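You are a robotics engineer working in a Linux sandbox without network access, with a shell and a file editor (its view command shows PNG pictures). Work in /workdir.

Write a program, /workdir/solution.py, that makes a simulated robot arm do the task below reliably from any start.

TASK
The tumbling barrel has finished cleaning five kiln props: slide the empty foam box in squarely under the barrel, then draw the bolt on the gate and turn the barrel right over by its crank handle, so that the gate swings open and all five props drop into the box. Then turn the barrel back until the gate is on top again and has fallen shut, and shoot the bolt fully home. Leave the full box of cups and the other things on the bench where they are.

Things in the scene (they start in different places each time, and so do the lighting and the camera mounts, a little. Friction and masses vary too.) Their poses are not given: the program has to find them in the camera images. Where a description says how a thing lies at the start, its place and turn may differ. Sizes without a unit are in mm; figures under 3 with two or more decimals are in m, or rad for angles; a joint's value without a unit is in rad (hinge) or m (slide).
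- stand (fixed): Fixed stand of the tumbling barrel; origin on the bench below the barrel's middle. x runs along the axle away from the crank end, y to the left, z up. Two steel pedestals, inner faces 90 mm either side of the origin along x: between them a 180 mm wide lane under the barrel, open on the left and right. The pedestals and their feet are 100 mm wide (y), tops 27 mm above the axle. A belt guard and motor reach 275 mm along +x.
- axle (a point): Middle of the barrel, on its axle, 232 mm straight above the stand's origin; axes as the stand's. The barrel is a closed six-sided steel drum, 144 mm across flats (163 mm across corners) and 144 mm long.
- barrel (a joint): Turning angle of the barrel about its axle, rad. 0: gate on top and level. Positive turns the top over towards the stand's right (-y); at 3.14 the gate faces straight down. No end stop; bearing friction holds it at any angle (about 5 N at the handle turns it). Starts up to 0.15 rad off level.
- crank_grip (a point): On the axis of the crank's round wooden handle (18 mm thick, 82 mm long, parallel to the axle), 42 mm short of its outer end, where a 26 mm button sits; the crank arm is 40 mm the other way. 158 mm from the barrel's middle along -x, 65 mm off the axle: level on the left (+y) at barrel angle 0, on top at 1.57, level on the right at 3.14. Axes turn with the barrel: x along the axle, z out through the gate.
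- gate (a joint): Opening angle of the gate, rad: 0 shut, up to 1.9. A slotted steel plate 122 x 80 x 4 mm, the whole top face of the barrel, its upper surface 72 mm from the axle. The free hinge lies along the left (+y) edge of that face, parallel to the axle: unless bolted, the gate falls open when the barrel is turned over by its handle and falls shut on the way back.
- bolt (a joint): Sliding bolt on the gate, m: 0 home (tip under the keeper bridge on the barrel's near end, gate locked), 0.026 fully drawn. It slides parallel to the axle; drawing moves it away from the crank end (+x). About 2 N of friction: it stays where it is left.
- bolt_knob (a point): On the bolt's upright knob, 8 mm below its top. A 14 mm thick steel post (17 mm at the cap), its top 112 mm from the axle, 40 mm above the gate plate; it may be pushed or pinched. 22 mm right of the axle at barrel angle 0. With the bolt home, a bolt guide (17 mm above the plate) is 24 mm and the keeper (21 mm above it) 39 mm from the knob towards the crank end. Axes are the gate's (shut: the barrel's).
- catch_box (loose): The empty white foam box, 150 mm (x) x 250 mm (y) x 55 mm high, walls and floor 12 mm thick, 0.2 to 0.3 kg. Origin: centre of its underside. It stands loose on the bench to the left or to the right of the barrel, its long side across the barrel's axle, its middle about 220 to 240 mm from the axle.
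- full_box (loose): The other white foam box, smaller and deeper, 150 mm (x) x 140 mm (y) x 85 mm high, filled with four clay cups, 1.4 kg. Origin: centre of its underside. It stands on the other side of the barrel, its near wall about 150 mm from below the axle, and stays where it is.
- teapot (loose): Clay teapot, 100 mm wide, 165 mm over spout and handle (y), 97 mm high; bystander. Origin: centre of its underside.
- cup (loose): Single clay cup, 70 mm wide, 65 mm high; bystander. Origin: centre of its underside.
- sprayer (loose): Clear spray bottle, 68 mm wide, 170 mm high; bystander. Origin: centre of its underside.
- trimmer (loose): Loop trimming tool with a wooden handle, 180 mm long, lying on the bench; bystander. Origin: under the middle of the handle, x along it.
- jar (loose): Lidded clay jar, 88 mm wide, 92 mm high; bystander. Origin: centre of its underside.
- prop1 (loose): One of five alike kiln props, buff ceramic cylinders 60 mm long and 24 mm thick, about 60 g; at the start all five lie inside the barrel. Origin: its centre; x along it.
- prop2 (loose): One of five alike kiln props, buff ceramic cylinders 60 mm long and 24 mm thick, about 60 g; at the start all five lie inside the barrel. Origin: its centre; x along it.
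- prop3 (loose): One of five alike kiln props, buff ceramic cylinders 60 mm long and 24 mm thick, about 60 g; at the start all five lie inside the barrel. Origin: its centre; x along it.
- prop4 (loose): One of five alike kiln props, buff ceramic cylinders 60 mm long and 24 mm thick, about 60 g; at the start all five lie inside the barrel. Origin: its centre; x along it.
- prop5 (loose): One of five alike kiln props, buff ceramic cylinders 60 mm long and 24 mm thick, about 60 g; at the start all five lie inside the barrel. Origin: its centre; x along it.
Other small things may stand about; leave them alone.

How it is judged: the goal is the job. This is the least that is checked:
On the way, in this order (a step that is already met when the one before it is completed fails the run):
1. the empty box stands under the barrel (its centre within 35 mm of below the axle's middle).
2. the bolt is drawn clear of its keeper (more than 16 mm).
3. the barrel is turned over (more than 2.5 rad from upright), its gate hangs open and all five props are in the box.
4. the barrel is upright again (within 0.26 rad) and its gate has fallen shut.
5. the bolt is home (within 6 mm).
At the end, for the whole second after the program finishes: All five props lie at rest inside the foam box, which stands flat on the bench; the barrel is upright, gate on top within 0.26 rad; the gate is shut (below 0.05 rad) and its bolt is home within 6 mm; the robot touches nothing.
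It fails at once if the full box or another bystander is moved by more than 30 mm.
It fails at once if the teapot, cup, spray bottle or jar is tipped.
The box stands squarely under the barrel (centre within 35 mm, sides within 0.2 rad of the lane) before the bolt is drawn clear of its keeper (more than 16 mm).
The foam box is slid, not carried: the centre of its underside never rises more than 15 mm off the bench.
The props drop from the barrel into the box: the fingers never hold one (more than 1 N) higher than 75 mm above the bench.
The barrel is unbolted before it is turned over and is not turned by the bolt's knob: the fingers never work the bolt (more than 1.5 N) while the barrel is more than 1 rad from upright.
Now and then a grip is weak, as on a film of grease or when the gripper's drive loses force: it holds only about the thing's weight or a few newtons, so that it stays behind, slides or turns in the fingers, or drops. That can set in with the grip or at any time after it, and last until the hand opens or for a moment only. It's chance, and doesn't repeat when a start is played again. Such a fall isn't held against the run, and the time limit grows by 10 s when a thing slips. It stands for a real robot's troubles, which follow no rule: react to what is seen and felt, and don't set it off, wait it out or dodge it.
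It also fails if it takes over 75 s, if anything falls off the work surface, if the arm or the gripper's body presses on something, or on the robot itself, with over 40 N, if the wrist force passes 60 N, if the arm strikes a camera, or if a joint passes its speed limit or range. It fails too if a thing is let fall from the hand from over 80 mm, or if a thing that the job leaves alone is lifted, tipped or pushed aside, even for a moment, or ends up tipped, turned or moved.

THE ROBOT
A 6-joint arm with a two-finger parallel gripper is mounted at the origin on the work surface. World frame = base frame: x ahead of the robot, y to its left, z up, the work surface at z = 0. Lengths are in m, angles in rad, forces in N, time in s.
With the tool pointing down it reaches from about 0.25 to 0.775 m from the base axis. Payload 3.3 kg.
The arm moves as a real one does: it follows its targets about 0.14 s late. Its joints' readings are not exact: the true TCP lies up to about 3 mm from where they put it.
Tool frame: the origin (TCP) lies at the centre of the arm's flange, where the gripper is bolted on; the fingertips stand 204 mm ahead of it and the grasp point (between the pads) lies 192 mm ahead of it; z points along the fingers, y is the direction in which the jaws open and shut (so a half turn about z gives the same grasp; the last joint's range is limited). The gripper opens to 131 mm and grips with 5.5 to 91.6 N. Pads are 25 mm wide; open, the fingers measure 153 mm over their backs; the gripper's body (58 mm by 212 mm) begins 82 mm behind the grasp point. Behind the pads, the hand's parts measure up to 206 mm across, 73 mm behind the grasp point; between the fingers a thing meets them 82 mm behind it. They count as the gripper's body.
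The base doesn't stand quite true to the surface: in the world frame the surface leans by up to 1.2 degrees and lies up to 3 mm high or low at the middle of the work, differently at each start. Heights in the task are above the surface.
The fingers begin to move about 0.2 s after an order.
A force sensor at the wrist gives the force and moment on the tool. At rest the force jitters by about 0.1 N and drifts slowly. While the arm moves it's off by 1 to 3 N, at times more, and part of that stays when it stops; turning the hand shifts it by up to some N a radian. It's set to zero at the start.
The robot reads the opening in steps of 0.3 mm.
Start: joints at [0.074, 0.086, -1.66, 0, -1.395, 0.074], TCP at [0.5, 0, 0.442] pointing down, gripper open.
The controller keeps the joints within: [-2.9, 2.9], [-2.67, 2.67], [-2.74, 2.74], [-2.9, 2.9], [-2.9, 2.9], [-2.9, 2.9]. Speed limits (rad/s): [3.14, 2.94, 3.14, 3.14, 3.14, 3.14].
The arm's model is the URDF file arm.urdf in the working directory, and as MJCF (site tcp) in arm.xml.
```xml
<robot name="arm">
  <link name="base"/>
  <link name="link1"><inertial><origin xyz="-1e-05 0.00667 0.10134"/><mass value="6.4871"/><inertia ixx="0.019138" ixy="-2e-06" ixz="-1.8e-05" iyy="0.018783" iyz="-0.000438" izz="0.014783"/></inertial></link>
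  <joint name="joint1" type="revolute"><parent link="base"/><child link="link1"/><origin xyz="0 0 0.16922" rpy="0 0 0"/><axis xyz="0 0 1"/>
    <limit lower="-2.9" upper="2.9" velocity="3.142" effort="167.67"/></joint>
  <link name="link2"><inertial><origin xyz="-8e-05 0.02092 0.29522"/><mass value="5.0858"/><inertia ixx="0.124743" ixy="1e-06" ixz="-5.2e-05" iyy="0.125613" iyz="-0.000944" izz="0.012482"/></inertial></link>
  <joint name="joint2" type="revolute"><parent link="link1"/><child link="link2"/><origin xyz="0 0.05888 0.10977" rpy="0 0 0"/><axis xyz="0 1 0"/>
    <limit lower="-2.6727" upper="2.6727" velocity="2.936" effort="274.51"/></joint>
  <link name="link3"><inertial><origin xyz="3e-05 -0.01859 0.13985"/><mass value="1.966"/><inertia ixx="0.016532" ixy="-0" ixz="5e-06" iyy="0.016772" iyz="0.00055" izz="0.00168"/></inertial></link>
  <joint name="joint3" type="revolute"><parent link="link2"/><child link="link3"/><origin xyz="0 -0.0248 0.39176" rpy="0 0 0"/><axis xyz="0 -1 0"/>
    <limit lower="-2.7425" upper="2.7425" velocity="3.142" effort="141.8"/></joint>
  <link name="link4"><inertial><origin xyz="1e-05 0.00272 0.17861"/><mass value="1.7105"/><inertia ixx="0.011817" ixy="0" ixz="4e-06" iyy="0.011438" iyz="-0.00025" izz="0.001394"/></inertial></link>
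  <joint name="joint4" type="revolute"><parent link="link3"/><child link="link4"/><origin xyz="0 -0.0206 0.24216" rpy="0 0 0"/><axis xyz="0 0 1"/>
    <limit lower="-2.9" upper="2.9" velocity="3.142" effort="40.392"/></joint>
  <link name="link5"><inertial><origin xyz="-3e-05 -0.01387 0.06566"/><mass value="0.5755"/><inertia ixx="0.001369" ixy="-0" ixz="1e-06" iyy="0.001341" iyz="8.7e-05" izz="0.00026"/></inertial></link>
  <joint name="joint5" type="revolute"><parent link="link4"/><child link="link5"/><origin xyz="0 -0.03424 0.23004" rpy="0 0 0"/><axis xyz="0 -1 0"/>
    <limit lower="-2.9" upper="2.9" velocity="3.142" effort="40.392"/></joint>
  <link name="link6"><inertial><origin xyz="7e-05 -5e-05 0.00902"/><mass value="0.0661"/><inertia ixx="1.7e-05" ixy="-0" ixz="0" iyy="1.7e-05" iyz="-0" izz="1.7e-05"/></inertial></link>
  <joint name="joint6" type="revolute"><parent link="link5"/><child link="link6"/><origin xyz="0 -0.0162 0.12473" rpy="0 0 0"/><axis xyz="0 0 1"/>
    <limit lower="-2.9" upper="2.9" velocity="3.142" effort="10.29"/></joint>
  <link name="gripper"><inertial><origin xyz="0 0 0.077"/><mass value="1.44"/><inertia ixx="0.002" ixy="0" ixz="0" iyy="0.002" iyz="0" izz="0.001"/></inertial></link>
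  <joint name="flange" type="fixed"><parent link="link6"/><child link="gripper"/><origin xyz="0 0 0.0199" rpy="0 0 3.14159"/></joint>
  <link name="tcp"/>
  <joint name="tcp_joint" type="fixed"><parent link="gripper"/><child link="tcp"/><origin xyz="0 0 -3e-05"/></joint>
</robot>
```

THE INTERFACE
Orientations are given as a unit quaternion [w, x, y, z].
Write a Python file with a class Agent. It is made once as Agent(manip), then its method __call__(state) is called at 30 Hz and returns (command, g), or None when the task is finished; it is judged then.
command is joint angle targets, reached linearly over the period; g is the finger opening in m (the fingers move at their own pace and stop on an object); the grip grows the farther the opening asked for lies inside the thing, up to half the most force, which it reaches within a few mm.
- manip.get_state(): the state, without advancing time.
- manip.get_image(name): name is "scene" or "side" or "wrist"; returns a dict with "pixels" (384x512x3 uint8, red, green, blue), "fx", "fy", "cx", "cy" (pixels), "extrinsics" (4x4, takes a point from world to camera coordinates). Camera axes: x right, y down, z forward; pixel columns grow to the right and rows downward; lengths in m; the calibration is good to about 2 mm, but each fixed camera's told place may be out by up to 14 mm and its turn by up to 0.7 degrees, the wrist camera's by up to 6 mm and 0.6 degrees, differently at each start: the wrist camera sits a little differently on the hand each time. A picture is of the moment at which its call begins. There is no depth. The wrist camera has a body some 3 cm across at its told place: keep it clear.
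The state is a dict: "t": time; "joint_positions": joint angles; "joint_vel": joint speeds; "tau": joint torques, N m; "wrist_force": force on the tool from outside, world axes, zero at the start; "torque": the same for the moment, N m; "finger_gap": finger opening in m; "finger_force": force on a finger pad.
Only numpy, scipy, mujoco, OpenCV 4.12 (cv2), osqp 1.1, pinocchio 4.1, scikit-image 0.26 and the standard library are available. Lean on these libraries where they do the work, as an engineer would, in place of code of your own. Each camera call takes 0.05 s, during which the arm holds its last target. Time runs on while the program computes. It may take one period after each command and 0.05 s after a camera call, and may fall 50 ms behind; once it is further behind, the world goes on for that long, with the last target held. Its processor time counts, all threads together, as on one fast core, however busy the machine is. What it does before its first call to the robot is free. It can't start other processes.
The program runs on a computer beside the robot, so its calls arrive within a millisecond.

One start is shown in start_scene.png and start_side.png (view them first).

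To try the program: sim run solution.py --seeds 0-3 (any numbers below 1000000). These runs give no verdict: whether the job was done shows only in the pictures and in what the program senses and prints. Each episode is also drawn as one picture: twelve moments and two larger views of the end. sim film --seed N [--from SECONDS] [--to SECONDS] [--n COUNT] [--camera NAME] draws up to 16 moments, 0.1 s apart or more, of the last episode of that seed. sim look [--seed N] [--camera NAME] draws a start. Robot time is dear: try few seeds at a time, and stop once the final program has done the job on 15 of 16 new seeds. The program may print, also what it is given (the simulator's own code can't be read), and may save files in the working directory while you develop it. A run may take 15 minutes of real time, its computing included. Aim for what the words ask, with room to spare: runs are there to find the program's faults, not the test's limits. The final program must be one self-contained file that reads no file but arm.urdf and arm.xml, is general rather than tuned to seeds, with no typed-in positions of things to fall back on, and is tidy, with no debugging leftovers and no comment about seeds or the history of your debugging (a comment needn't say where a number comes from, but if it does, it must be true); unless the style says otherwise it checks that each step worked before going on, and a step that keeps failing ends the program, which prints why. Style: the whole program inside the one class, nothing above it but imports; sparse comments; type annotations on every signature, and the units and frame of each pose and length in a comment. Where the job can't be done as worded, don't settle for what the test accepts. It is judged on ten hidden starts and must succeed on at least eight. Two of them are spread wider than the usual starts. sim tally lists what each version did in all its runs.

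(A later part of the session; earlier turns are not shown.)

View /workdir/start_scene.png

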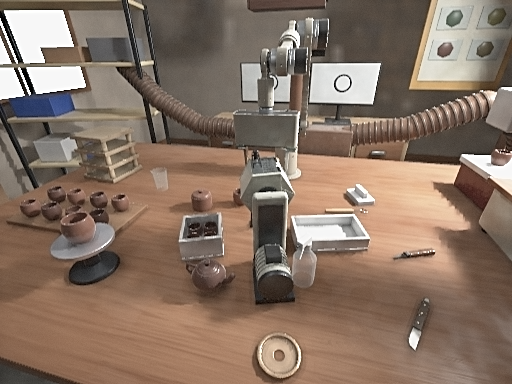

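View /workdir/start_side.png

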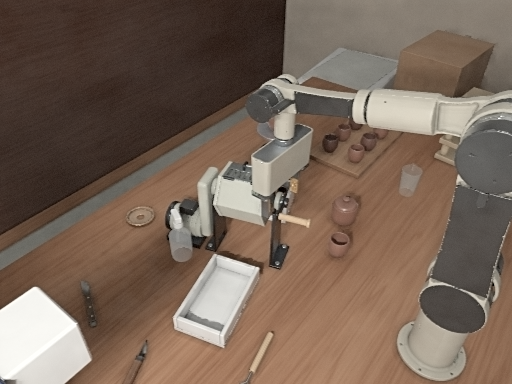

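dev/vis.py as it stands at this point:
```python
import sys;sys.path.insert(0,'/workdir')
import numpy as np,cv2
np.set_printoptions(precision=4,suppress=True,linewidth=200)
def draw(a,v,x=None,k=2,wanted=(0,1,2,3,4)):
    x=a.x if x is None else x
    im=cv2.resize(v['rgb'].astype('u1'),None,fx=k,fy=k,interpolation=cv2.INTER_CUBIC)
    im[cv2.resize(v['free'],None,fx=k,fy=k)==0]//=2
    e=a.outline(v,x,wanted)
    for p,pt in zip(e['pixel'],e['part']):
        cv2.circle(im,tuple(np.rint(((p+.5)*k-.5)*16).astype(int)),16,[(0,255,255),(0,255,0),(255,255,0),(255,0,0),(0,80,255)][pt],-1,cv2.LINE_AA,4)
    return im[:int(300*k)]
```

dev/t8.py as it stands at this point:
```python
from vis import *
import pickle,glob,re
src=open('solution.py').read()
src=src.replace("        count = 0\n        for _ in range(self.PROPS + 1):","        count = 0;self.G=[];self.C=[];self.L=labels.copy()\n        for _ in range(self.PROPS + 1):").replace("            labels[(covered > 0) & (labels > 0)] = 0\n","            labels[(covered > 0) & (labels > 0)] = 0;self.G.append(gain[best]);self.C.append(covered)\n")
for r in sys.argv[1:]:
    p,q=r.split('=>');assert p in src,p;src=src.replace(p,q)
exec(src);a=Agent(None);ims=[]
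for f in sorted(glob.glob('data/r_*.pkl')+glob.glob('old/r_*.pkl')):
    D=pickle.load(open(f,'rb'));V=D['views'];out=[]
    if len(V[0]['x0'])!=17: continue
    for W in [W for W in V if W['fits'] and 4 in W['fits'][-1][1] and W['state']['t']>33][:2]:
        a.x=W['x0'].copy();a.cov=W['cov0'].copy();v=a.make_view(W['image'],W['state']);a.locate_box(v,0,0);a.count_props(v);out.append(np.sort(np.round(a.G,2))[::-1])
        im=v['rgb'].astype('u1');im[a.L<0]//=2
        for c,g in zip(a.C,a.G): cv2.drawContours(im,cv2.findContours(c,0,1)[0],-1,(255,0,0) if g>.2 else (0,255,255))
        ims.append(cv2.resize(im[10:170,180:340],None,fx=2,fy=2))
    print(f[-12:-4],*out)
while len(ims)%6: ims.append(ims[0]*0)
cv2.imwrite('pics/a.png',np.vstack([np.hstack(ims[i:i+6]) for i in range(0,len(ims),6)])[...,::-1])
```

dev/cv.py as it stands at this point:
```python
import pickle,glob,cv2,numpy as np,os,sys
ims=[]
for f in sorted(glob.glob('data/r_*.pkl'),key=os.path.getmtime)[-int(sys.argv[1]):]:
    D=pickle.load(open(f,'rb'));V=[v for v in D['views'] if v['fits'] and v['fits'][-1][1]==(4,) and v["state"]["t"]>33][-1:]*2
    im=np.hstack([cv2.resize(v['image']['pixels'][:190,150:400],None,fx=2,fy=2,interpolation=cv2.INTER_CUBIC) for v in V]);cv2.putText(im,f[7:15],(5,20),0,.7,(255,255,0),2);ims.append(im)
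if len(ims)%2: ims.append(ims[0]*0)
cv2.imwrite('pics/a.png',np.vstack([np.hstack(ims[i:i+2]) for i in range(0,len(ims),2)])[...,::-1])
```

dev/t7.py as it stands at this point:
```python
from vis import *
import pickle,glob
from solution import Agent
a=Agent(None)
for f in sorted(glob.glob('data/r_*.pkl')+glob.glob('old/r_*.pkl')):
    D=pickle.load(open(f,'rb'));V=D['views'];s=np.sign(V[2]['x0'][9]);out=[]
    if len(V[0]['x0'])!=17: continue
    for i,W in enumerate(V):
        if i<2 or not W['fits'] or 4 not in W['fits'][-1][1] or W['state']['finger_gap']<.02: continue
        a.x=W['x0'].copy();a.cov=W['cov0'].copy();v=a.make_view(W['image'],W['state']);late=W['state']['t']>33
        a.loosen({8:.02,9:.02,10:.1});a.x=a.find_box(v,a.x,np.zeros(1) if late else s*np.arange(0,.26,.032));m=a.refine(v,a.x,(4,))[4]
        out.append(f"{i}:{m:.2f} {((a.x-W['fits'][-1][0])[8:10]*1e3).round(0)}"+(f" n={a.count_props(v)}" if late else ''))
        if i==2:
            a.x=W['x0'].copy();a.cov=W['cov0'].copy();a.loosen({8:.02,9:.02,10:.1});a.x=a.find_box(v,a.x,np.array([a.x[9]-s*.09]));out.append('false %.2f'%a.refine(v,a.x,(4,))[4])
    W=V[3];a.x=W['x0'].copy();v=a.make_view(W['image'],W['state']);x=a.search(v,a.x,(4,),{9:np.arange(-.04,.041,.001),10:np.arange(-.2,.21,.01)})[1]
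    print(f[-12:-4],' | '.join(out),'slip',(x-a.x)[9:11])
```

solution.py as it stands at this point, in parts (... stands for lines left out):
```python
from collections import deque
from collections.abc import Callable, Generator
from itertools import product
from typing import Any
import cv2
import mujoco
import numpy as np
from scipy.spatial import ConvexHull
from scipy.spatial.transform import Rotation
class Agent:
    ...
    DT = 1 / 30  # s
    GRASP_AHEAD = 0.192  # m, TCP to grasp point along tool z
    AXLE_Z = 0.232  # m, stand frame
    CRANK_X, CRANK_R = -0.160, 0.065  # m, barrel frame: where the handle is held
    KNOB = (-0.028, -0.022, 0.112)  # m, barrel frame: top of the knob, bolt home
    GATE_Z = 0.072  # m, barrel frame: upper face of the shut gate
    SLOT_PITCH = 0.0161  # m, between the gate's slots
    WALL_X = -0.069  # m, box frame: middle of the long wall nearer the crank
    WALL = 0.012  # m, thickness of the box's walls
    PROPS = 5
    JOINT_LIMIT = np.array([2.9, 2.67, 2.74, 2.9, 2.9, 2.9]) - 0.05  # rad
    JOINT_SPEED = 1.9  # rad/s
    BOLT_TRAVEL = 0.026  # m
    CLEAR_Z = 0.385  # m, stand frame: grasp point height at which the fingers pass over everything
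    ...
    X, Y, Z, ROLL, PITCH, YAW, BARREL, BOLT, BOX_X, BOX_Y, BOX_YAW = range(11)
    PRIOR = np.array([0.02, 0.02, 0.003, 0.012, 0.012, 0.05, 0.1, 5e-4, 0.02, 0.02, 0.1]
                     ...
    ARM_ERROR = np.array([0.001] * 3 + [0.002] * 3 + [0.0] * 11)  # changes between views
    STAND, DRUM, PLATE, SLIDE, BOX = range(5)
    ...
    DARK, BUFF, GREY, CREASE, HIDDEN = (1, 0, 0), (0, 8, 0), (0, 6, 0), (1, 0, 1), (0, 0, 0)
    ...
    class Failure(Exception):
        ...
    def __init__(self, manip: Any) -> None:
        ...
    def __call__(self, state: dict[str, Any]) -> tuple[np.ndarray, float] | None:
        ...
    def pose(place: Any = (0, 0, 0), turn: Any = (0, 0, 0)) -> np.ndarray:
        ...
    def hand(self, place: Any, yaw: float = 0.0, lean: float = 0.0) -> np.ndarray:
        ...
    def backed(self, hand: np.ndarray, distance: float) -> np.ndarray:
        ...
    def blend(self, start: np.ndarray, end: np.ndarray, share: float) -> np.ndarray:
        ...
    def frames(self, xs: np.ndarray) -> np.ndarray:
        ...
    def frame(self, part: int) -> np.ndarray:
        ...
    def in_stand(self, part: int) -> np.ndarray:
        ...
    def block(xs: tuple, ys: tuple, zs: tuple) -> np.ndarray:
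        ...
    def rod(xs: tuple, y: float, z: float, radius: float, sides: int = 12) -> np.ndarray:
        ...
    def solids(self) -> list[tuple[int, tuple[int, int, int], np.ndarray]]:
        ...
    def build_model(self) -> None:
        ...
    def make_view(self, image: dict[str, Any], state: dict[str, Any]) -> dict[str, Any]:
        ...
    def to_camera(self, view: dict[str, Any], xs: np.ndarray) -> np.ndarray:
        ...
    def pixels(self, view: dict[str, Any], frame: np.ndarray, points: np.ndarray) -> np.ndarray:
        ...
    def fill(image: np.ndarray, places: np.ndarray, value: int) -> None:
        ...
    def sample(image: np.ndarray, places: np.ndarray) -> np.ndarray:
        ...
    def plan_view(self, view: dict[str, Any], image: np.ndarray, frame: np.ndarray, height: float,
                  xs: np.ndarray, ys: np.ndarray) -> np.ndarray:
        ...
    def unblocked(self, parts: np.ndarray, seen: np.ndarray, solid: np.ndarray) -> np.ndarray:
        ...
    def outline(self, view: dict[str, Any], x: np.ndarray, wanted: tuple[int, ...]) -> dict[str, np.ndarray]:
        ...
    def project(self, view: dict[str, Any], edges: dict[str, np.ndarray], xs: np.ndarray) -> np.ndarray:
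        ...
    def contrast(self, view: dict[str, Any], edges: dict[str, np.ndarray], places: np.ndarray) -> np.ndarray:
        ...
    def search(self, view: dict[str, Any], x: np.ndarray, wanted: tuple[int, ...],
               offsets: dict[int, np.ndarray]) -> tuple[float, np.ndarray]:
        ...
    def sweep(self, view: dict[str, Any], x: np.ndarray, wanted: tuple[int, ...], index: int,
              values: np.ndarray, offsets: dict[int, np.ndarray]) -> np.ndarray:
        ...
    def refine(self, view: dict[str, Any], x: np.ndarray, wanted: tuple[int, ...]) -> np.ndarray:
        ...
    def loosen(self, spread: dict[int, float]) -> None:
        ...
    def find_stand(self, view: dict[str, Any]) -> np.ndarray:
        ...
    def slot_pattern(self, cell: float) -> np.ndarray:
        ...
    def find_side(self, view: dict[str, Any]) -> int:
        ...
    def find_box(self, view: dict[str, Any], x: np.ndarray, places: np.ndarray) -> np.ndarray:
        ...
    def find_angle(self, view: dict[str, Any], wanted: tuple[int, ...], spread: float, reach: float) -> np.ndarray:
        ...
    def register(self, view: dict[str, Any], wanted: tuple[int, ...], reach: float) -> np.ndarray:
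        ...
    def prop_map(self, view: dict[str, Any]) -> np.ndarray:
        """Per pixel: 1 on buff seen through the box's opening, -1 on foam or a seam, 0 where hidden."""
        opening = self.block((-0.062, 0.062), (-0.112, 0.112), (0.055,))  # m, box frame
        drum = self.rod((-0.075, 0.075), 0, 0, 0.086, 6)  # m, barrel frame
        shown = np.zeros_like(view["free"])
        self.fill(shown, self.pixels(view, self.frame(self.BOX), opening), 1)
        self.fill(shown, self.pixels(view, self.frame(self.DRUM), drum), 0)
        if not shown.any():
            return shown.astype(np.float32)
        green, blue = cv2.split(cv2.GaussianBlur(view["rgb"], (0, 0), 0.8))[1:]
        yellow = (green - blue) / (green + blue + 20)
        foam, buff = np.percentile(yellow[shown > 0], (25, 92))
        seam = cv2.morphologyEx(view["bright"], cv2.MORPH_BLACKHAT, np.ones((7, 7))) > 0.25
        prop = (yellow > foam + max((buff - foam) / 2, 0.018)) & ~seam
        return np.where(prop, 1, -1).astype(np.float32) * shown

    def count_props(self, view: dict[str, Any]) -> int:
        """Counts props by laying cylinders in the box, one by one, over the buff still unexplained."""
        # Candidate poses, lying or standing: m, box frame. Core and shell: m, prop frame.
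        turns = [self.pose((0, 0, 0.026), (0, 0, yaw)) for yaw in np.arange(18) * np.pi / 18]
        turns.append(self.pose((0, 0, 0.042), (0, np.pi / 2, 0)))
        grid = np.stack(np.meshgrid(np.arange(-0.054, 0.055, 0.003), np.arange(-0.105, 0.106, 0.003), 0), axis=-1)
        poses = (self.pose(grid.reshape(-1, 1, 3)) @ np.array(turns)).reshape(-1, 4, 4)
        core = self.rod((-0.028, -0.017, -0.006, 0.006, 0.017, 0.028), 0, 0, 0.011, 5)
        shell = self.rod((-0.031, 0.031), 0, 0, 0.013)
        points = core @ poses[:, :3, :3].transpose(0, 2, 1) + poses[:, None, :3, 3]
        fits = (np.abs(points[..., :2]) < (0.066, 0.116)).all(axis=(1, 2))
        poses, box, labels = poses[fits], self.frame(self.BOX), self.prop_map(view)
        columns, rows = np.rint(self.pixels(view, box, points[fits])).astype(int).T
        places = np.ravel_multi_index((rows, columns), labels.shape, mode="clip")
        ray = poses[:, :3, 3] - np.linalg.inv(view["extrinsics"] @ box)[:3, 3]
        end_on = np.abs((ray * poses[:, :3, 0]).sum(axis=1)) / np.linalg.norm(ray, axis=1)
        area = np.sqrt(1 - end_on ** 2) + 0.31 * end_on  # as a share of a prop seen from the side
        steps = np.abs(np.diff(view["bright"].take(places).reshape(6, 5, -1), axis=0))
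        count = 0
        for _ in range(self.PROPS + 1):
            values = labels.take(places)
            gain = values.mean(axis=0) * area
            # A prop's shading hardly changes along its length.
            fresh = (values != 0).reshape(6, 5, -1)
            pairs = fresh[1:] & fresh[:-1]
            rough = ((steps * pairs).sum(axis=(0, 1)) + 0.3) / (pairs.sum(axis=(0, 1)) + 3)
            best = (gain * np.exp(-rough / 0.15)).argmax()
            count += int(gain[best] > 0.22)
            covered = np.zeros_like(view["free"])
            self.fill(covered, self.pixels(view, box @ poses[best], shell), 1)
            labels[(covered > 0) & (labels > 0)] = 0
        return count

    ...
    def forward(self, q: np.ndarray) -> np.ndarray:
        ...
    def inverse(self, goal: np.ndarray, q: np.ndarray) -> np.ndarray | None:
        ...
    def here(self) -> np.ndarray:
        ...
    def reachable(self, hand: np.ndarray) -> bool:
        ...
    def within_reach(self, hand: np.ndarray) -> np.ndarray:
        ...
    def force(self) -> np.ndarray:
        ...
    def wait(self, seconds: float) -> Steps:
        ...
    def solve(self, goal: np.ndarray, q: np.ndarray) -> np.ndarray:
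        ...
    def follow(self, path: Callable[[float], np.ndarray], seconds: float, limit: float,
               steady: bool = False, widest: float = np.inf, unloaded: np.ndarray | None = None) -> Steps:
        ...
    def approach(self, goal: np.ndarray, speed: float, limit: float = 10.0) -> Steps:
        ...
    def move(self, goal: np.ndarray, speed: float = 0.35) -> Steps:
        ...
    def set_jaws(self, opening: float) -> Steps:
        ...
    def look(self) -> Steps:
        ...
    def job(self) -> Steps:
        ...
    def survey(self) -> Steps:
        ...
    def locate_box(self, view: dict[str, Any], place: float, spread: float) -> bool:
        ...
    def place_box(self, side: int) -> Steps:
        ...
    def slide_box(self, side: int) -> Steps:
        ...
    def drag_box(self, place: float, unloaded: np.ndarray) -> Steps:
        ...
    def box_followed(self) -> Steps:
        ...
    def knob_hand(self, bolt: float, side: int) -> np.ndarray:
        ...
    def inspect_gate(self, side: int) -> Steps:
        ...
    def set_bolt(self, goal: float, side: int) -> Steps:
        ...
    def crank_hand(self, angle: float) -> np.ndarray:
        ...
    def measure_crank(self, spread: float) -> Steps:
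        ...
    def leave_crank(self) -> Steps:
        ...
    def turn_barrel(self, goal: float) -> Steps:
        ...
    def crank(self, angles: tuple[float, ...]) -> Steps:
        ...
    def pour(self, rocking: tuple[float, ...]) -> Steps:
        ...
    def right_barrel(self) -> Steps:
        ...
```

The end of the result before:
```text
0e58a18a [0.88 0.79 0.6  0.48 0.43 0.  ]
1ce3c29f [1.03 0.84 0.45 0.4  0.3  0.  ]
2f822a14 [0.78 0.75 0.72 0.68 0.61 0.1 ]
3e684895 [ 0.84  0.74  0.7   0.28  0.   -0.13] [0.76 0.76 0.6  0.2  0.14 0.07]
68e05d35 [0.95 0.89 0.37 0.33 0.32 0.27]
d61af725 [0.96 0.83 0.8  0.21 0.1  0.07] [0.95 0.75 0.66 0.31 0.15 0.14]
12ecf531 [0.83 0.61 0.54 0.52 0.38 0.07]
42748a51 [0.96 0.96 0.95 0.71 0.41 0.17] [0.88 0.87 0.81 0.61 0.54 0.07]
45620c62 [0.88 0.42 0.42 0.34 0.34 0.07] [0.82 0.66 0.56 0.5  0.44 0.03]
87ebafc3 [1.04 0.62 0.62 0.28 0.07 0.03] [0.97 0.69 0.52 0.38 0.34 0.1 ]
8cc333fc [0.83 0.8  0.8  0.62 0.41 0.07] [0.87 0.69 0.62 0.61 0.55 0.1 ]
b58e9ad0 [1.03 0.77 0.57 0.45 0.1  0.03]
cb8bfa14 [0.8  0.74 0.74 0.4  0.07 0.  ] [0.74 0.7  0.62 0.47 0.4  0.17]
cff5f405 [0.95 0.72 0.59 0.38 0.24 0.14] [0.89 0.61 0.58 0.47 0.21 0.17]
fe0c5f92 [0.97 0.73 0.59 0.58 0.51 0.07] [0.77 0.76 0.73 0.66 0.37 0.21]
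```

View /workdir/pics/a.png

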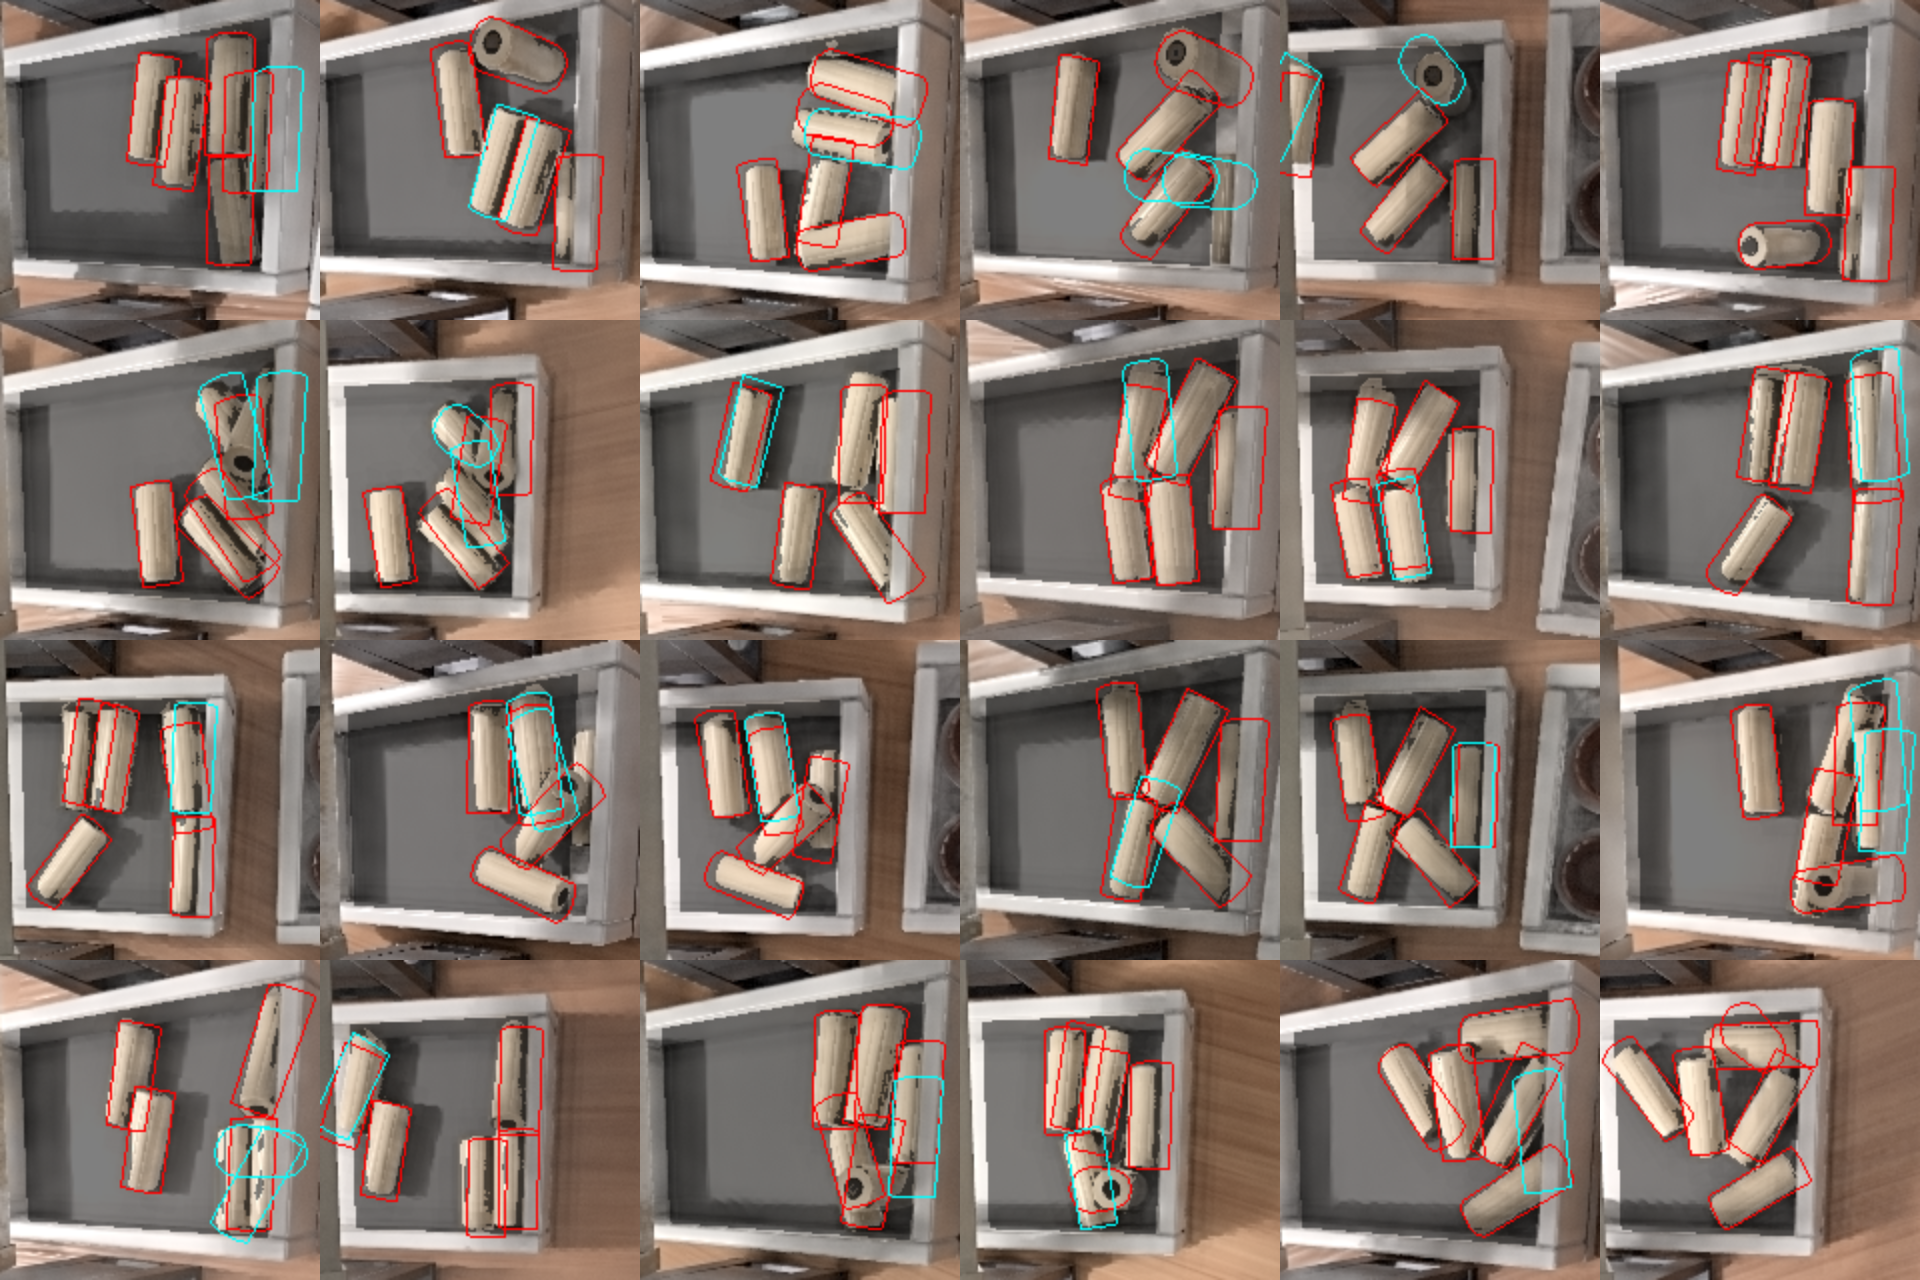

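```bash
cd /workdir; cat > dev/t9.py <<'E'
from vis import *
import pickle,glob,itertools
from skimage.morphology import remove_small_holes
from multiprocessing import Pool
src0=open('solution.py').read()
src0=src0.replace("        count = 0\n        for _ in range(self.PROPS + 1):","        count = 0;self.G=[]\n        for _ in range(self.PROPS + 1):").replace("            labels[(covered > 0) & (labels > 0)] = 0\n","            labels[(covered > 0) & (labels > 0)] = 0;self.G.append(gain[best])\n")
exec(src0);a=Agent(None);S=[]
for f in sorted(glob.glob('data/r_*.pkl')+glob.glob('old/r_*.pkl')):
    D=pickle.load(open(f,'rb'));V=D['views']
    if len(V[0]['x0'])!=17: continue
    L=[]
    for W in [W for W in V if W['fits'] and 4 in W['fits'][-1][1] and W['state']['t']>33][:2][::-1]:
        if not L:
            a.x=W['x0'].copy();a.cov=W['cov0'].copy();v=a.make_view(W['image'],W['state']);a.locate_box(v,0,0)
        L.append((a.make_view(W['image'],W['state']),a.x.copy()))
    S.append(L)
def ev(p):
    k,thr,hole,pw,ro,neg,sh=p
    s=src0.replace('np.ones((7, 7))) > 0.25',f'np.ones(({k},{k}))) > {thr}').replace('np.where(prop, 1, -1)',f'np.where(remove_small_holes(prop,{hole}), 1, -{neg})').replace('mean(axis=0) * area',f'mean(axis=0) * area**{pw}').replace('rough / 0.15',f'rough / {ro}').replace('0.031, 0.031), 0, 0, 0.013',sh)
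    ns={'remove_small_holes':remove_small_holes};exec(s,ns);b=ns['Agent'](None);R=[]
    for L in S:
        g=[]
        for v,x in L: b.x=x;b.count_props(v);g.append(np.sort(b.G)[::-1][4:])
        R.append(np.max(g,0))
    R=np.array(R);return p,np.sort(R[:,0])[:5].round(2),np.sort(R[:,1])[::-1][:5].round(2)
P=list(itertools.product((5,7),(.25,),(1,130),(1,.5),(.15,.3),(1,.5),('0.031, 0.031), 0, 0, 0.013','0.033, 0.033), 0, 0, 0.0135')))
with Pool(4) as Q:
    R=Q.map(ev,P)
for r in sorted(R,key=lambda r:r[2][:3].mean()-r[1][:3].mean())[:14]: print(r)
E
time OMP_NUM_THREADS=1 python dev/t9.py
```

```text
((7, 0.25, 130, 1, 0.3, 1, '0.031, 0.031), 0, 0, 0.013'), array([0.14, 0.24, 0.27, 0.28, 0.28]), array([0.27, 0.21, 0.2 , 0.17, 0.17]))
((7, 0.25, 130, 0.5, 0.3, 1, '0.031, 0.031), 0, 0, 0.013'), array([0.14, 0.24, 0.27, 0.27, 0.3 ]), array([0.27, 0.27, 0.2 , 0.17, 0.17]))
((7, 0.25, 130, 1, 0.3, 0.5, '0.033, 0.033), 0, 0, 0.0135'), array([0.14, 0.21, 0.24, 0.24, 0.26]), array([0.32, 0.19, 0.19, 0.17, 0.17]))
((7, 0.25, 130, 1, 0.3, 1, '0.033, 0.033), 0, 0, 0.0135'), array([0.1 , 0.18, 0.21, 0.24, 0.27]), array([0.24, 0.21, 0.17, 0.17, 0.17]))
((7, 0.25, 130, 0.5, 0.3, 0.5, '0.033, 0.033), 0, 0, 0.0135'), array([0.14, 0.25, 0.25, 0.28, 0.32]), array([0.32, 0.24, 0.22, 0.2 , 0.18]))
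((7, 0.25, 130, 1, 0.3, 0.5, '0.031, 0.031), 0, 0, 0.013'), array([0.14, 0.26, 0.29, 0.31, 0.32]), array([0.35, 0.28, 0.2 , 0.19, 0.16]))
((7, 0.25, 1, 1, 0.3, 0.5, '0.031, 0.031), 0, 0, 0.013'), array([0.1 , 0.22, 0.28, 0.28, 0.31]), array([0.35, 0.22, 0.18, 0.17, 0.14]))
((7, 0.25, 1, 0.5, 0.3, 0.5, '0.031, 0.031), 0, 0, 0.013'), array([0.1 , 0.26, 0.27, 0.31, 0.32]), array([0.35, 0.24, 0.23, 0.22, 0.17]))
((7, 0.25, 130, 0.5, 0.3, 0.5, '0.031, 0.031), 0, 0, 0.013'), array([0.14, 0.25, 0.29, 0.3 , 0.32]), array([0.35, 0.27, 0.25, 0.19, 0.17]))
((7, 0.25, 1, 1, 0.3, 0.5, '0.033, 0.033), 0, 0, 0.0135'), array([0.1 , 0.17, 0.19, 0.23, 0.24]), array([0.32, 0.17, 0.17, 0.14, 0.12]))
((7, 0.25, 130, 0.5, 0.3, 1, '0.033, 0.033), 0, 0, 0.0135'), array([0.1 , 0.21, 0.24, 0.27, 0.27]), array([0.27, 0.24, 0.24, 0.23, 0.17]))
((7, 0.25, 1, 1, 0.3, 1, '0.031, 0.031), 0, 0, 0.013'), array([0.1 , 0.14, 0.21, 0.28, 0.3 ]), array([0.27, 0.21, 0.17, 0.14, 0.14]))
((5, 0.25, 130, 0.5, 0.3, 1, '0.031, 0.031), 0, 0, 0.013'), array([0.17, 0.27, 0.27, 0.31, 0.4 ]), array([0.32, 0.3 , 0.3 , 0.3 , 0.27]))
((5, 0.25, 130, 0.5, 0.3, 1, '0.033, 0.033), 0, 0, 0.0135'), array([0.17, 0.21, 0.27, 0.3 , 0.34]), array([0.3 , 0.3 , 0.27, 0.23, 0.2 ]))
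<string>:433: FutureWarning: Parameter `area_threshold` is deprecated since version 0.26.0 and will be removed in 2.0.0 (or later). To avoid this warning, please use the parameter `max_size` instead. For more details, see the documentation of `remove_small_holes`. Note that the new threshold removes objects smaller than **or equal to** its value, while the previous parameter only removed smaller ones.
<string>:433: FutureWarning: Parameter `area_threshold` is deprecated since version 0.26.0 and will be removed in 2.0.0 (or later). To avoid this warning, please use the parameter `max_size` instead. For more details, see the documentation of `remove_small_holes`. Note that the new threshold removes objects smaller than **or equal to** its value, while the previous parameter only removed smaller ones.
<string>:433: FutureWarning: Parameter `area_threshold` is deprecated since version 0.26.0 and will be removed in 2.0.0 (or later). To avoid this warning, please use the parameter `max_size` instead. For more details, see the documentation of `remove_small_holes`. Note that the new threshold removes objects smaller than **or equal to** its value, while the previous parameter only removed smaller ones.
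<string>:433: FutureWarning: Parameter `area_threshold` is deprecated since version 0.26.0 and will be removed in 2.0.0 (or later). To avoid this warning, please use the parameter `max_size` instead. For more details, see the documentation of `remove_small_holes`. Note that the new threshold removes objects smaller than **or equal to** its value, while the previous parameter only removed smaller ones.
<string>:433: FutureWarning: Parameter `area_threshold` is deprecated since version 0.26.0 and will be removed in 2.0.0 (or later). To avoid this warning, please use the parameter `max_size` instead. For more details, see the documentation of `remove_small_holes`. Note that the new threshold removes objects smaller than **or equal to** its value, while the previous parameter only removed smaller ones.
<string>:433: FutureWarning: Parameter `area_threshold` is deprecated since version 0.26.0 and will be removed in 2.0.0 (or later). To avoid this warning, please use the parameter `max_size` instead. For more details, see the documentation of `remove_small_holes`. Note that the new threshold removes objects smaller than **or equal to** its value, while the previous parameter only removed smaller ones.
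<string>:433: FutureWarning: Parameter `area_threshold` is deprecated since version 0.26.0 and will be removed in 2.0.0 (or later). To avoid this warning, please use the parameter `max_size` instead. For more details, see the documentation of `remove_small_holes`. Note that the new threshold removes objects smaller than **or equal to** its value, while the previous parameter only removed smaller ones.
<string>:433: FutureWarning: Parameter `area_threshold` is deprecated since version 0.26.0 and will be removed in 2.0.0 (or later). To avoid this warning, please use the parameter `max_size` instead. For more details, see the documentation of `remove_small_holes`. Note that the new threshold removes objects smaller than **or equal to** its value, while the previous parameter only removed smaller ones.
<string>:433: FutureWarning: Parameter `area_threshold` is deprecated since version 0.26.0 and will be removed in 2.0.0 (or later). To avoid this warning, please use the parameter `max_size` instead. For more details, see the documentation of `remove_small_holes`. Note that the new threshold removes objects smaller than **or equal to** its value, while the previous parameter only removed smaller ones.
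<string>:433: FutureWarning: Parameter `area_threshold` is deprecated since version 0.26.0 and will be removed in 2.0.0 (or later). To avoid this warning, please use the parameter `max_size` instead. For more details, see the documentation of `remove_small_holes`. Note that the new threshold removes objects smaller than **or equal to** its value, while the previous parameter only removed smaller ones.
<string>:433: FutureWarning: Parameter `area_threshold` is deprecated since version 0.26.0 and will be removed in 2.0.0 (or later). To avoid this warning, please use the parameter `max_size` instead. For more details, see the documentation of `remove_small_holes`. Note that the new threshold removes objects smaller than **or equal to** its value, while the previous parameter only removed smaller ones.
<string>:433: FutureWarning: Parameter `area_threshold` is deprecated since version 0.26.0 and will be removed in 2.0.0 (or later). To avoid this warning, please use the parameter `max_size` instead. For more details, see the documentation of `remove_small_holes`. Note that the new threshold removes objects smaller than **or equal to** its value, while the previous parameter only removed smaller ones.
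<string>:433: FutureWarning: Parameter `area_threshold` is deprecated since version 0.26.0 and will be removed in 2.0.0 (or later). To avoid this warning, please use the parameter `max_size` instead. For more details, see the documentation of `remove_small_holes`. Note that the new threshold removes objects smaller than **or equal to** its value, while the previous parameter only removed smaller ones.
<string>:433: FutureWarning: Parameter `area_threshold` is deprecated since version 0.26.0 and will be removed in 2.0.0 (or later). To avoid this warning, please use the parameter `max_size` instead. For more details, see the documentation of `remove_small_holes`. Note that the new threshold removes objects smaller than **or equal to** its value, while the previous parameter only removed smaller ones.
<string>:433: FutureWarning: Parameter `area_threshold` is deprecated since version 0.26.0 and will be removed in 2.0.0 (or later). To avoid this warning, please use the parameter `max_size` instead. For more details, see the documentation of `remove_small_holes`. Note that the new threshold removes objects smaller than **or equal to** its value, while the previous parameter only removed smaller ones.
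<string>:433: FutureWarning: Parameter `area_threshold` is deprecated since version 0.26.0 and will be removed in 2.0.0 (or later). To avoid this warning, please use the parameter `max_size` instead. For more details, see the documentation of `remove_small_holes`. Note that the new threshold removes objects smaller than **or equal to** its value, while the previous parameter only removed smaller ones.
<string>:433: FutureWarning: Parameter `area_threshold` is deprecated since version 0.26.0 and will be removed in 2.0.0 (or later). To avoid this warning, please use the parameter `max_size` instead. For more details, see the documentation of `remove_small_holes`. Note that the new threshold removes objects smaller than **or equal to** its value, while the previous parameter only removed smaller ones.
<string>:433: FutureWarning: Parameter `area_threshold` is deprecated since version 0.26.0 and will be removed in 2.0.0 (or later). To avoid this warning, please use the parameter `max_size` instead. For more details, see the documentation of `remove_small_holes`. Note that the new threshold removes objects smaller than **or equal to** its value, while the previous parameter only removed smaller ones.
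<string>:433: FutureWarning: Parameter `area_threshold` is deprecated since version 0.26.0 and will be removed in 2.0.0 (or later). To avoid this warning, please use the parameter `max_size` instead. For more details, see the documentation of `remove_small_holes`. Note that the new threshold removes objects smaller than **or equal to** its value, while the previous parameter only removed smaller ones.
<string>:433: FutureWarning: Parameter `area_threshold` is deprecated since version 0.26.0 and will be removed in 2.0.0 (or later). To avoid this warning, please use the parameter `max_size` instead. For more details, see the documentation of `remove_small_holes`. Note that the new threshold removes objects smaller than **or equal to** its value, while the previous parameter only removed smaller ones.
<string>:433: FutureWarning: Parameter `area_threshold` is deprecated since version 0.26.0 and will be removed in 2.0.0 (or later). To avoid this warning, please use the parameter `max_size` instead. For more details, see the documentation of `remove_small_holes`. Note that the new threshold removes objects smaller than **or equal to** its value, while the previous parameter only removed smaller ones.
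<string>:433: FutureWarning: Parameter `area_threshold` is deprecated since version 0.26.0 and will be removed in 2.0.0 (or later). To avoid this warning, please use the parameter `max_size` instead. For more details, see the documentation of `remove_small_holes`. Note that the new threshold removes objects smaller than **or equal to** its value, while the previous parameter only removed smaller ones.
<string>:433: FutureWarning: Parameter `area_threshold` is deprecated since version 0.26.0 and will be removed in 2.0.0 (or later). To avoid this warning, please use the parameter `max_size` instead. For more details, see the documentation of `remove_small_holes`. Note that the new threshold removes objects smaller than **or equal to** its value, while the previous parameter only removed smaller ones.
<string>:433: FutureWarning: Parameter `area_threshold` is deprecated since version 0.26.0 and will be removed in 2.0.0 (or later). To avoid this warning, please use the parameter `max_size` instead. For more details, see the documentation of `remove_small_holes`. Note that the new threshold removes objects smaller than **or equal to** its value, while the previous parameter only removed smaller ones.
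<string>:433: FutureWarning: Parameter `area_threshold` is deprecated since version 0.26.0 and will be removed in 2.0.0 (or later). To avoid this warning, please use the parameter `max_size` instead. For more details, see the documentation of `remove_small_holes`. Note that the new threshold removes objects smaller than **or equal to** its value, while the previous parameter only removed smaller ones.
<string>:433: FutureWarning: Parameter `area_threshold` is deprecated since version 0.26.0 and will be removed in 2.0.0 (or later). To avoid this warning, please use the parameter `max_size` instead. For more details, see the documentation of `remove_small_holes`. Note that the new threshold removes objects smaller than **or equal to** its value, while the previous parameter only removed smaller ones.
<string>:433: FutureWarning: Parameter `area_threshold` is deprecated since version 0.26.0 and will be removed in 2.0.0 (or later). To avoid this warning, please use the parameter `max_size` instead. For more details, see the documentation of `remove_small_holes`. Note that the new threshold removes objects smaller than **or equal to** its value, while the previous parameter only removed smaller ones.
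<string>:433: FutureWarning: Parameter `area_threshold` is deprecated since version 0.26.0 and will be removed in 2.0.0 (or later). To avoid this warning, please use the parameter `max_size` instead. For more details, see the documentation of `remove_small_holes`. Note that the new threshold removes objects smaller than **or equal to** its value, while the previous parameter only removed smaller ones.
<string>:433: FutureWarning: Parameter `area_threshold` is deprecated since version 0.26.0 and will be removed in 2.0.0 (or later). To avoid this warning, please use the parameter `max_size` instead. For more details, see the documentation of `remove_small_holes`. Note that the new threshold removes objects smaller than **or equal to** its value, while the previous parameter only removed smaller ones.
<string>:433: FutureWarning: Parameter `area_threshold` is deprecated since version 0.26.0 and will be removed in 2.0.0 (or later). To avoid this warning, please use the parameter `max_size` instead. For more details, see the documentation of `remove_small_holes`. Note that the new threshold removes objects smaller than **or equal to** its value, while the previous parameter only removed smaller ones.
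<string>:433: FutureWarning: Parameter `area_threshold` is deprecated since version 0.26.0 and will be removed in 2.0.0 (or later). To avoid this warning, please use the parameter `max_size` instead. For more details, see the documentation of `remove_small_holes`. Note that the new threshold removes objects smaller than **or equal to** its value, while the previous parameter only removed smaller ones.
<string>:433: FutureWarning: Parameter `area_threshold` is deprecated since version 0.26.0 and will be removed in 2.0.0 (or later). To avoid this warning, please use the parameter `max_size` instead. For more details, see the documentation of `remove_small_holes`. Note that the new threshold removes objects smaller than **or equal to** its value, while the previous parameter only removed smaller ones.
<string>:433: FutureWarning: Parameter `area_threshold` is deprecated since version 0.26.0 and will be removed in 2.0.0 (or later). To avoid this warning, please use the parameter `max_size` instead. For more details, see the documentation of `remove_small_holes`. Note that the new threshold removes objects smaller than **or equal to** its value, while the previous parameter only removed smaller ones.
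<string>:433: FutureWarning: Parameter `area_threshold` is deprecated since version 0.26.0 and will be removed in 2.0.0 (or later). To avoid this warning, please use the parameter `max_size` instead. For more details, see the documentation of `remove_small_holes`. Note that the new threshold removes objects smaller than **or equal to** its value, while the previous parameter only removed smaller ones.
<string>:433: FutureWarning: Parameter `area_threshold` is deprecated since version 0.26.0 and will be removed in 2.0.0 (or later). To avoid this warning, please use the parameter `max_size` instead. For more details, see the documentation of `remove_small_holes`. Note that the new threshold removes objects smaller than **or equal to** its value, while the previous parameter only removed smaller ones.
< truncated lines 36-1502 >
...r equal to** its value, while the previous parameter only removed smaller ones.
<string>:433: FutureWarning: Parameter `area_threshold` is deprecated since version 0.26.0 and will be removed in 2.0.0 (or later). To avoid this warning, please use the parameter `max_size` instead. For more details, see the documentation of `remove_small_holes`. Note that the new threshold removes objects smaller than **or equal to** its value, while the previous parameter only removed smaller ones.
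<string>:433: FutureWarning: Parameter `area_threshold` is deprecated since version 0.26.0 and will be removed in 2.0.0 (or later). To avoid this warning, please use the parameter `max_size` instead. For more details, see the documentation of `remove_small_holes`. Note that the new threshold removes objects smaller than **or equal to** its value, while the previous parameter only removed smaller ones.
<string>:433: FutureWarning: Parameter `area_threshold` is deprecated since version 0.26.0 and will be removed in 2.0.0 (or later). To avoid this warning, please use the parameter `max_size` instead. For more details, see the documentation of `remove_small_holes`. Note that the new threshold removes objects smaller than **or equal to** its value, while the previous parameter only removed smaller ones.
<string>:433: FutureWarning: Parameter `area_threshold` is deprecated since version 0.26.0 and will be removed in 2.0.0 (or later). To avoid this warning, please use the parameter `max_size` instead. For more details, see the documentation of `remove_small_holes`. Note that the new threshold removes objects smaller than **or equal to** its value, while the previous parameter only removed smaller ones.
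<string>:433: FutureWarning: Parameter `area_threshold` is deprecated since version 0.26.0 and will be removed in 2.0.0 (or later). To avoid this warning, please use the parameter `max_size` instead. For more details, see the documentation of `remove_small_holes`. Note that the new threshold removes objects smaller than **or equal to** its value, while the previous parameter only removed smaller ones.
<string>:433: FutureWarning: Parameter `area_threshold` is deprecated since version 0.26.0 and will be removed in 2.0.0 (or later). To avoid this warning, please use the parameter `max_size` instead. For more details, see the documentation of `remove_small_holes`. Note that the new threshold removes objects smaller than **or equal to** its value, while the previous parameter only removed smaller ones.
<string>:433: FutureWarning: Parameter `area_threshold` is deprecated since version 0.26.0 and will be removed in 2.0.0 (or later). To avoid this warning, please use the parameter `max_size` instead. For more details, see the documentation of `remove_small_holes`. Note that the new threshold removes objects smaller than **or equal to** its value, while the previous parameter only removed smaller ones.
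<string>:433: FutureWarning: Parameter `area_threshold` is deprecated since version 0.26.0 and will be removed in 2.0.0 (or later). To avoid this warning, please use the parameter `max_size` instead. For more details, see the documentation of `remove_small_holes`. Note that the new threshold removes objects smaller than **or equal to** its value, while the previous parameter only removed smaller ones.
<string>:433: FutureWarning: Parameter `area_threshold` is deprecated since version 0.26.0 and will be removed in 2.0.0 (or later). To avoid this warning, please use the parameter `max_size` instead. For more details, see the documentation of `remove_small_holes`. Note that the new threshold removes objects smaller than **or equal to** its value, while the previous parameter only removed smaller ones.
<string>:433: FutureWarning: Parameter `area_threshold` is deprecated since version 0.26.0 and will be removed in 2.0.0 (or later). To avoid this warning, please use the parameter `max_size` instead. For more details, see the documentation of `remove_small_holes`. Note that the new threshold removes objects smaller than **or equal to** its value, while the previous parameter only removed smaller ones.
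<string>:433: FutureWarning: Parameter `area_threshold` is deprecated since version 0.26.0 and will be removed in 2.0.0 (or later). To avoid this warning, please use the parameter `max_size` instead. For more details, see the documentation of `remove_small_holes`. Note that the new threshold removes objects smaller than **or equal to** its value, while the previous parameter only removed smaller ones.
<string>:433: FutureWarning: Parameter `area_threshold` is deprecated since version 0.26.0 and will be removed in 2.0.0 (or later). To avoid this warning, please use the parameter `max_size` instead. For more details, see the documentation of `remove_small_holes`. Note that the new threshold removes objects smaller than **or equal to** its value, while the previous parameter only removed smaller ones.
<string>:433: FutureWarning: Parameter `area_threshold` is deprecated since version 0.26.0 and will be removed in 2.0.0 (or later). To avoid this warning, please use the parameter `max_size` instead. For more details, see the documentation of `remove_small_holes`. Note that the new threshold removes objects smaller than **or equal to** its value, while the previous parameter only removed smaller ones.
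<string>:433: FutureWarning: Parameter `area_threshold` is deprecated since version 0.26.0 and will be removed in 2.0.0 (or later). To avoid this warning, please use the parameter `max_size` instead. For more details, see the documentation of `remove_small_holes`. Note that the new threshold removes objects smaller than **or equal to** its value, while the previous parameter only removed smaller ones.
<string>:433: FutureWarning: Parameter `area_threshold` is deprecated since version 0.26.0 and will be removed in 2.0.0 (or later). To avoid this warning, please use the parameter `max_size` instead. For more details, see the documentation of `remove_small_holes`. Note that the new threshold removes objects smaller than **or equal to** its value, while the previous parameter only removed smaller ones.
<string>:433: FutureWarning: Parameter `area_threshold` is deprecated since version 0.26.0 and will be removed in 2.0.0 (or later). To avoid this warning, please use the parameter `max_size` instead. For more details, see the documentation of `remove_small_holes`. Note that the new threshold removes objects smaller than **or equal to** its value, while the previous parameter only removed smaller ones.
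<string>:433: FutureWarning: Parameter `area_threshold` is deprecated since version 0.26.0 and will be removed in 2.0.0 (or later). To avoid this warning, please use the parameter `max_size` instead. For more details, see the documentation of `remove_small_holes`. Note that the new threshold removes objects smaller than **or equal to** its value, while the previous parameter only removed smaller ones.
<string>:433: FutureWarning: Parameter `area_threshold` is deprecated since version 0.26.0 and will be removed in 2.0.0 (or later). To avoid this warning, please use the parameter `max_size` instead. For more details, see the documentation of `remove_small_holes`. Note that the new threshold removes objects smaller than **or equal to** its value, while the previous parameter only removed smaller ones.
<string>:433: FutureWarning: Parameter `area_threshold` is deprecated since version 0.26.0 and will be removed in 2.0.0 (or later). To avoid this warning, please use the parameter `max_size` instead. For more details, see the documentation of `remove_small_holes`. Note that the new threshold removes objects smaller than **or equal to** its value, while the previous parameter only removed smaller ones.
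<string>:433: FutureWarning: Parameter `area_threshold` is deprecated since version 0.26.0 and will be removed in 2.0.0 (or later). To avoid this warning, please use the parameter `max_size` instead. For more details, see the documentation of `remove_small_holes`. Note that the new threshold removes objects smaller than **or equal to** its value, while the previous parameter only removed smaller ones.
<string>:433: FutureWarning: Parameter `area_threshold` is deprecated since version 0.26.0 and will be removed in 2.0.0 (or later). To avoid this warning, please use the parameter `max_size` instead. For more details, see the documentation of `remove_small_holes`. Note that the new threshold removes objects smaller than **or equal to** its value, while the previous parameter only removed smaller ones.
<string>:433: FutureWarning: Parameter `area_threshold` is deprecated since version 0.26.0 and will be removed in 2.0.0 (or later). To avoid this warning, please use the parameter `max_size` instead. For more details, see the documentation of `remove_small_holes`. Note that the new threshold removes objects smaller than **or equal to** its value, while the previous parameter only removed smaller ones.
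<string>:433: FutureWarning: Parameter `area_threshold` is deprecated since version 0.26.0 and will be removed in 2.0.0 (or later). To avoid this warning, please use the parameter `max_size` instead. For more details, see the documentation of `remove_small_holes`. Note that the new threshold removes objects smaller than **or equal to** its value, while the previous parameter only removed smaller ones.
<string>:433: FutureWarning: Parameter `area_threshold` is deprecated since version 0.26.0 and will be removed in 2.0.0 (or later). To avoid this warning, please use the parameter `max_size` instead. For more details, see the documentation of `remove_small_holes`. Note that the new threshold removes objects smaller than **or equal to** its value, while the previous parameter only removed smaller ones.
<string>:433: FutureWarning: Parameter `area_threshold` is deprecated since version 0.26.0 and will be removed in 2.0.0 (or later). To avoid this warning, please use the parameter `max_size` instead. For more details, see the documentation of `remove_small_holes`. Note that the new threshold removes objects smaller than **or equal to** its value, while the previous parameter only removed smaller ones.
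<string>:433: FutureWarning: Parameter `area_threshold` is deprecated since version 0.26.0 and will be removed in 2.0.0 (or later). To avoid this warning, please use the parameter `max_size` instead. For more details, see the documentation of `remove_small_holes`. Note that the new threshold removes objects smaller than **or equal to** its value, while the previous parameter only removed smaller ones.
<string>:433: FutureWarning: Parameter `area_threshold` is deprecated since version 0.26.0 and will be removed in 2.0.0 (or later). To avoid this warning, please use the parameter `max_size` instead. For more details, see the documentation of `remove_small_holes`. Note that the new threshold removes objects smaller than **or equal to** its value, while the previous parameter only removed smaller ones.
<string>:433: FutureWarning: Parameter `area_threshold` is deprecated since version 0.26.0 and will be removed in 2.0.0 (or later). To avoid this warning, please use the parameter `max_size` instead. For more details, see the documentation of `remove_small_holes`. Note that the new threshold removes objects smaller than **or equal to** its value, while the previous parameter only removed smaller ones.
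<string>:433: FutureWarning: Parameter `area_threshold` is deprecated since version 0.26.0 and will be removed in 2.0.0 (or later). To avoid this warning, please use the parameter `max_size` instead. For more details, see the documentation of `remove_small_holes`. Note that the new threshold removes objects smaller than **or equal to** its value, while the previous parameter only removed smaller ones.
<string>:433: FutureWarning: Parameter `area_threshold` is deprecated since version 0.26.0 and will be removed in 2.0.0 (or later). To avoid this warning, please use the parameter `max_size` instead. For more details, see the documentation of `remove_small_holes`. Note that the new threshold removes objects smaller than **or equal to** its value, while the previous parameter only removed smaller ones.
<string>:433: FutureWarning: Parameter `area_threshold` is deprecated since version 0.26.0 and will be removed in 2.0.0 (or later). To avoid this warning, please use the parameter `max_size` instead. For more details, see the documentation of `remove_small_holes`. Note that the new threshold removes objects smaller than **or equal to** its value, while the previous parameter only removed smaller ones.
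<string>:433: FutureWarning: Parameter `area_threshold` is deprecated since version 0.26.0 and will be removed in 2.0.0 (or later). To avoid this warning, please use the parameter `max_size` instead. For more details, see the documentation of `remove_small_holes`. Note that the new threshold removes objects smaller than **or equal to** its value, while the previous parameter only removed smaller ones.
<string>:433: FutureWarning: Parameter `area_threshold` is deprecated since version 0.26.0 and will be removed in 2.0.0 (or later). To avoid this warning, please use the parameter `max_size` instead. For more details, see the documentation of `remove_small_holes`. Note that the new threshold removes objects smaller than **or equal to** its value, while the previous parameter only removed smaller ones.
<string>:433: FutureWarning: Parameter `area_threshold` is deprecated since version 0.26.0 and will be removed in 2.0.0 (or later). To avoid this warning, please use the parameter `max_size` instead. For more details, see the documentation of `remove_small_holes`. Note that the new threshold removes objects smaller than **or equal to** its value, while the previous parameter only removed smaller ones.

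real	1m51.952s
user	6m14.155s
sys	0m50.343s
```

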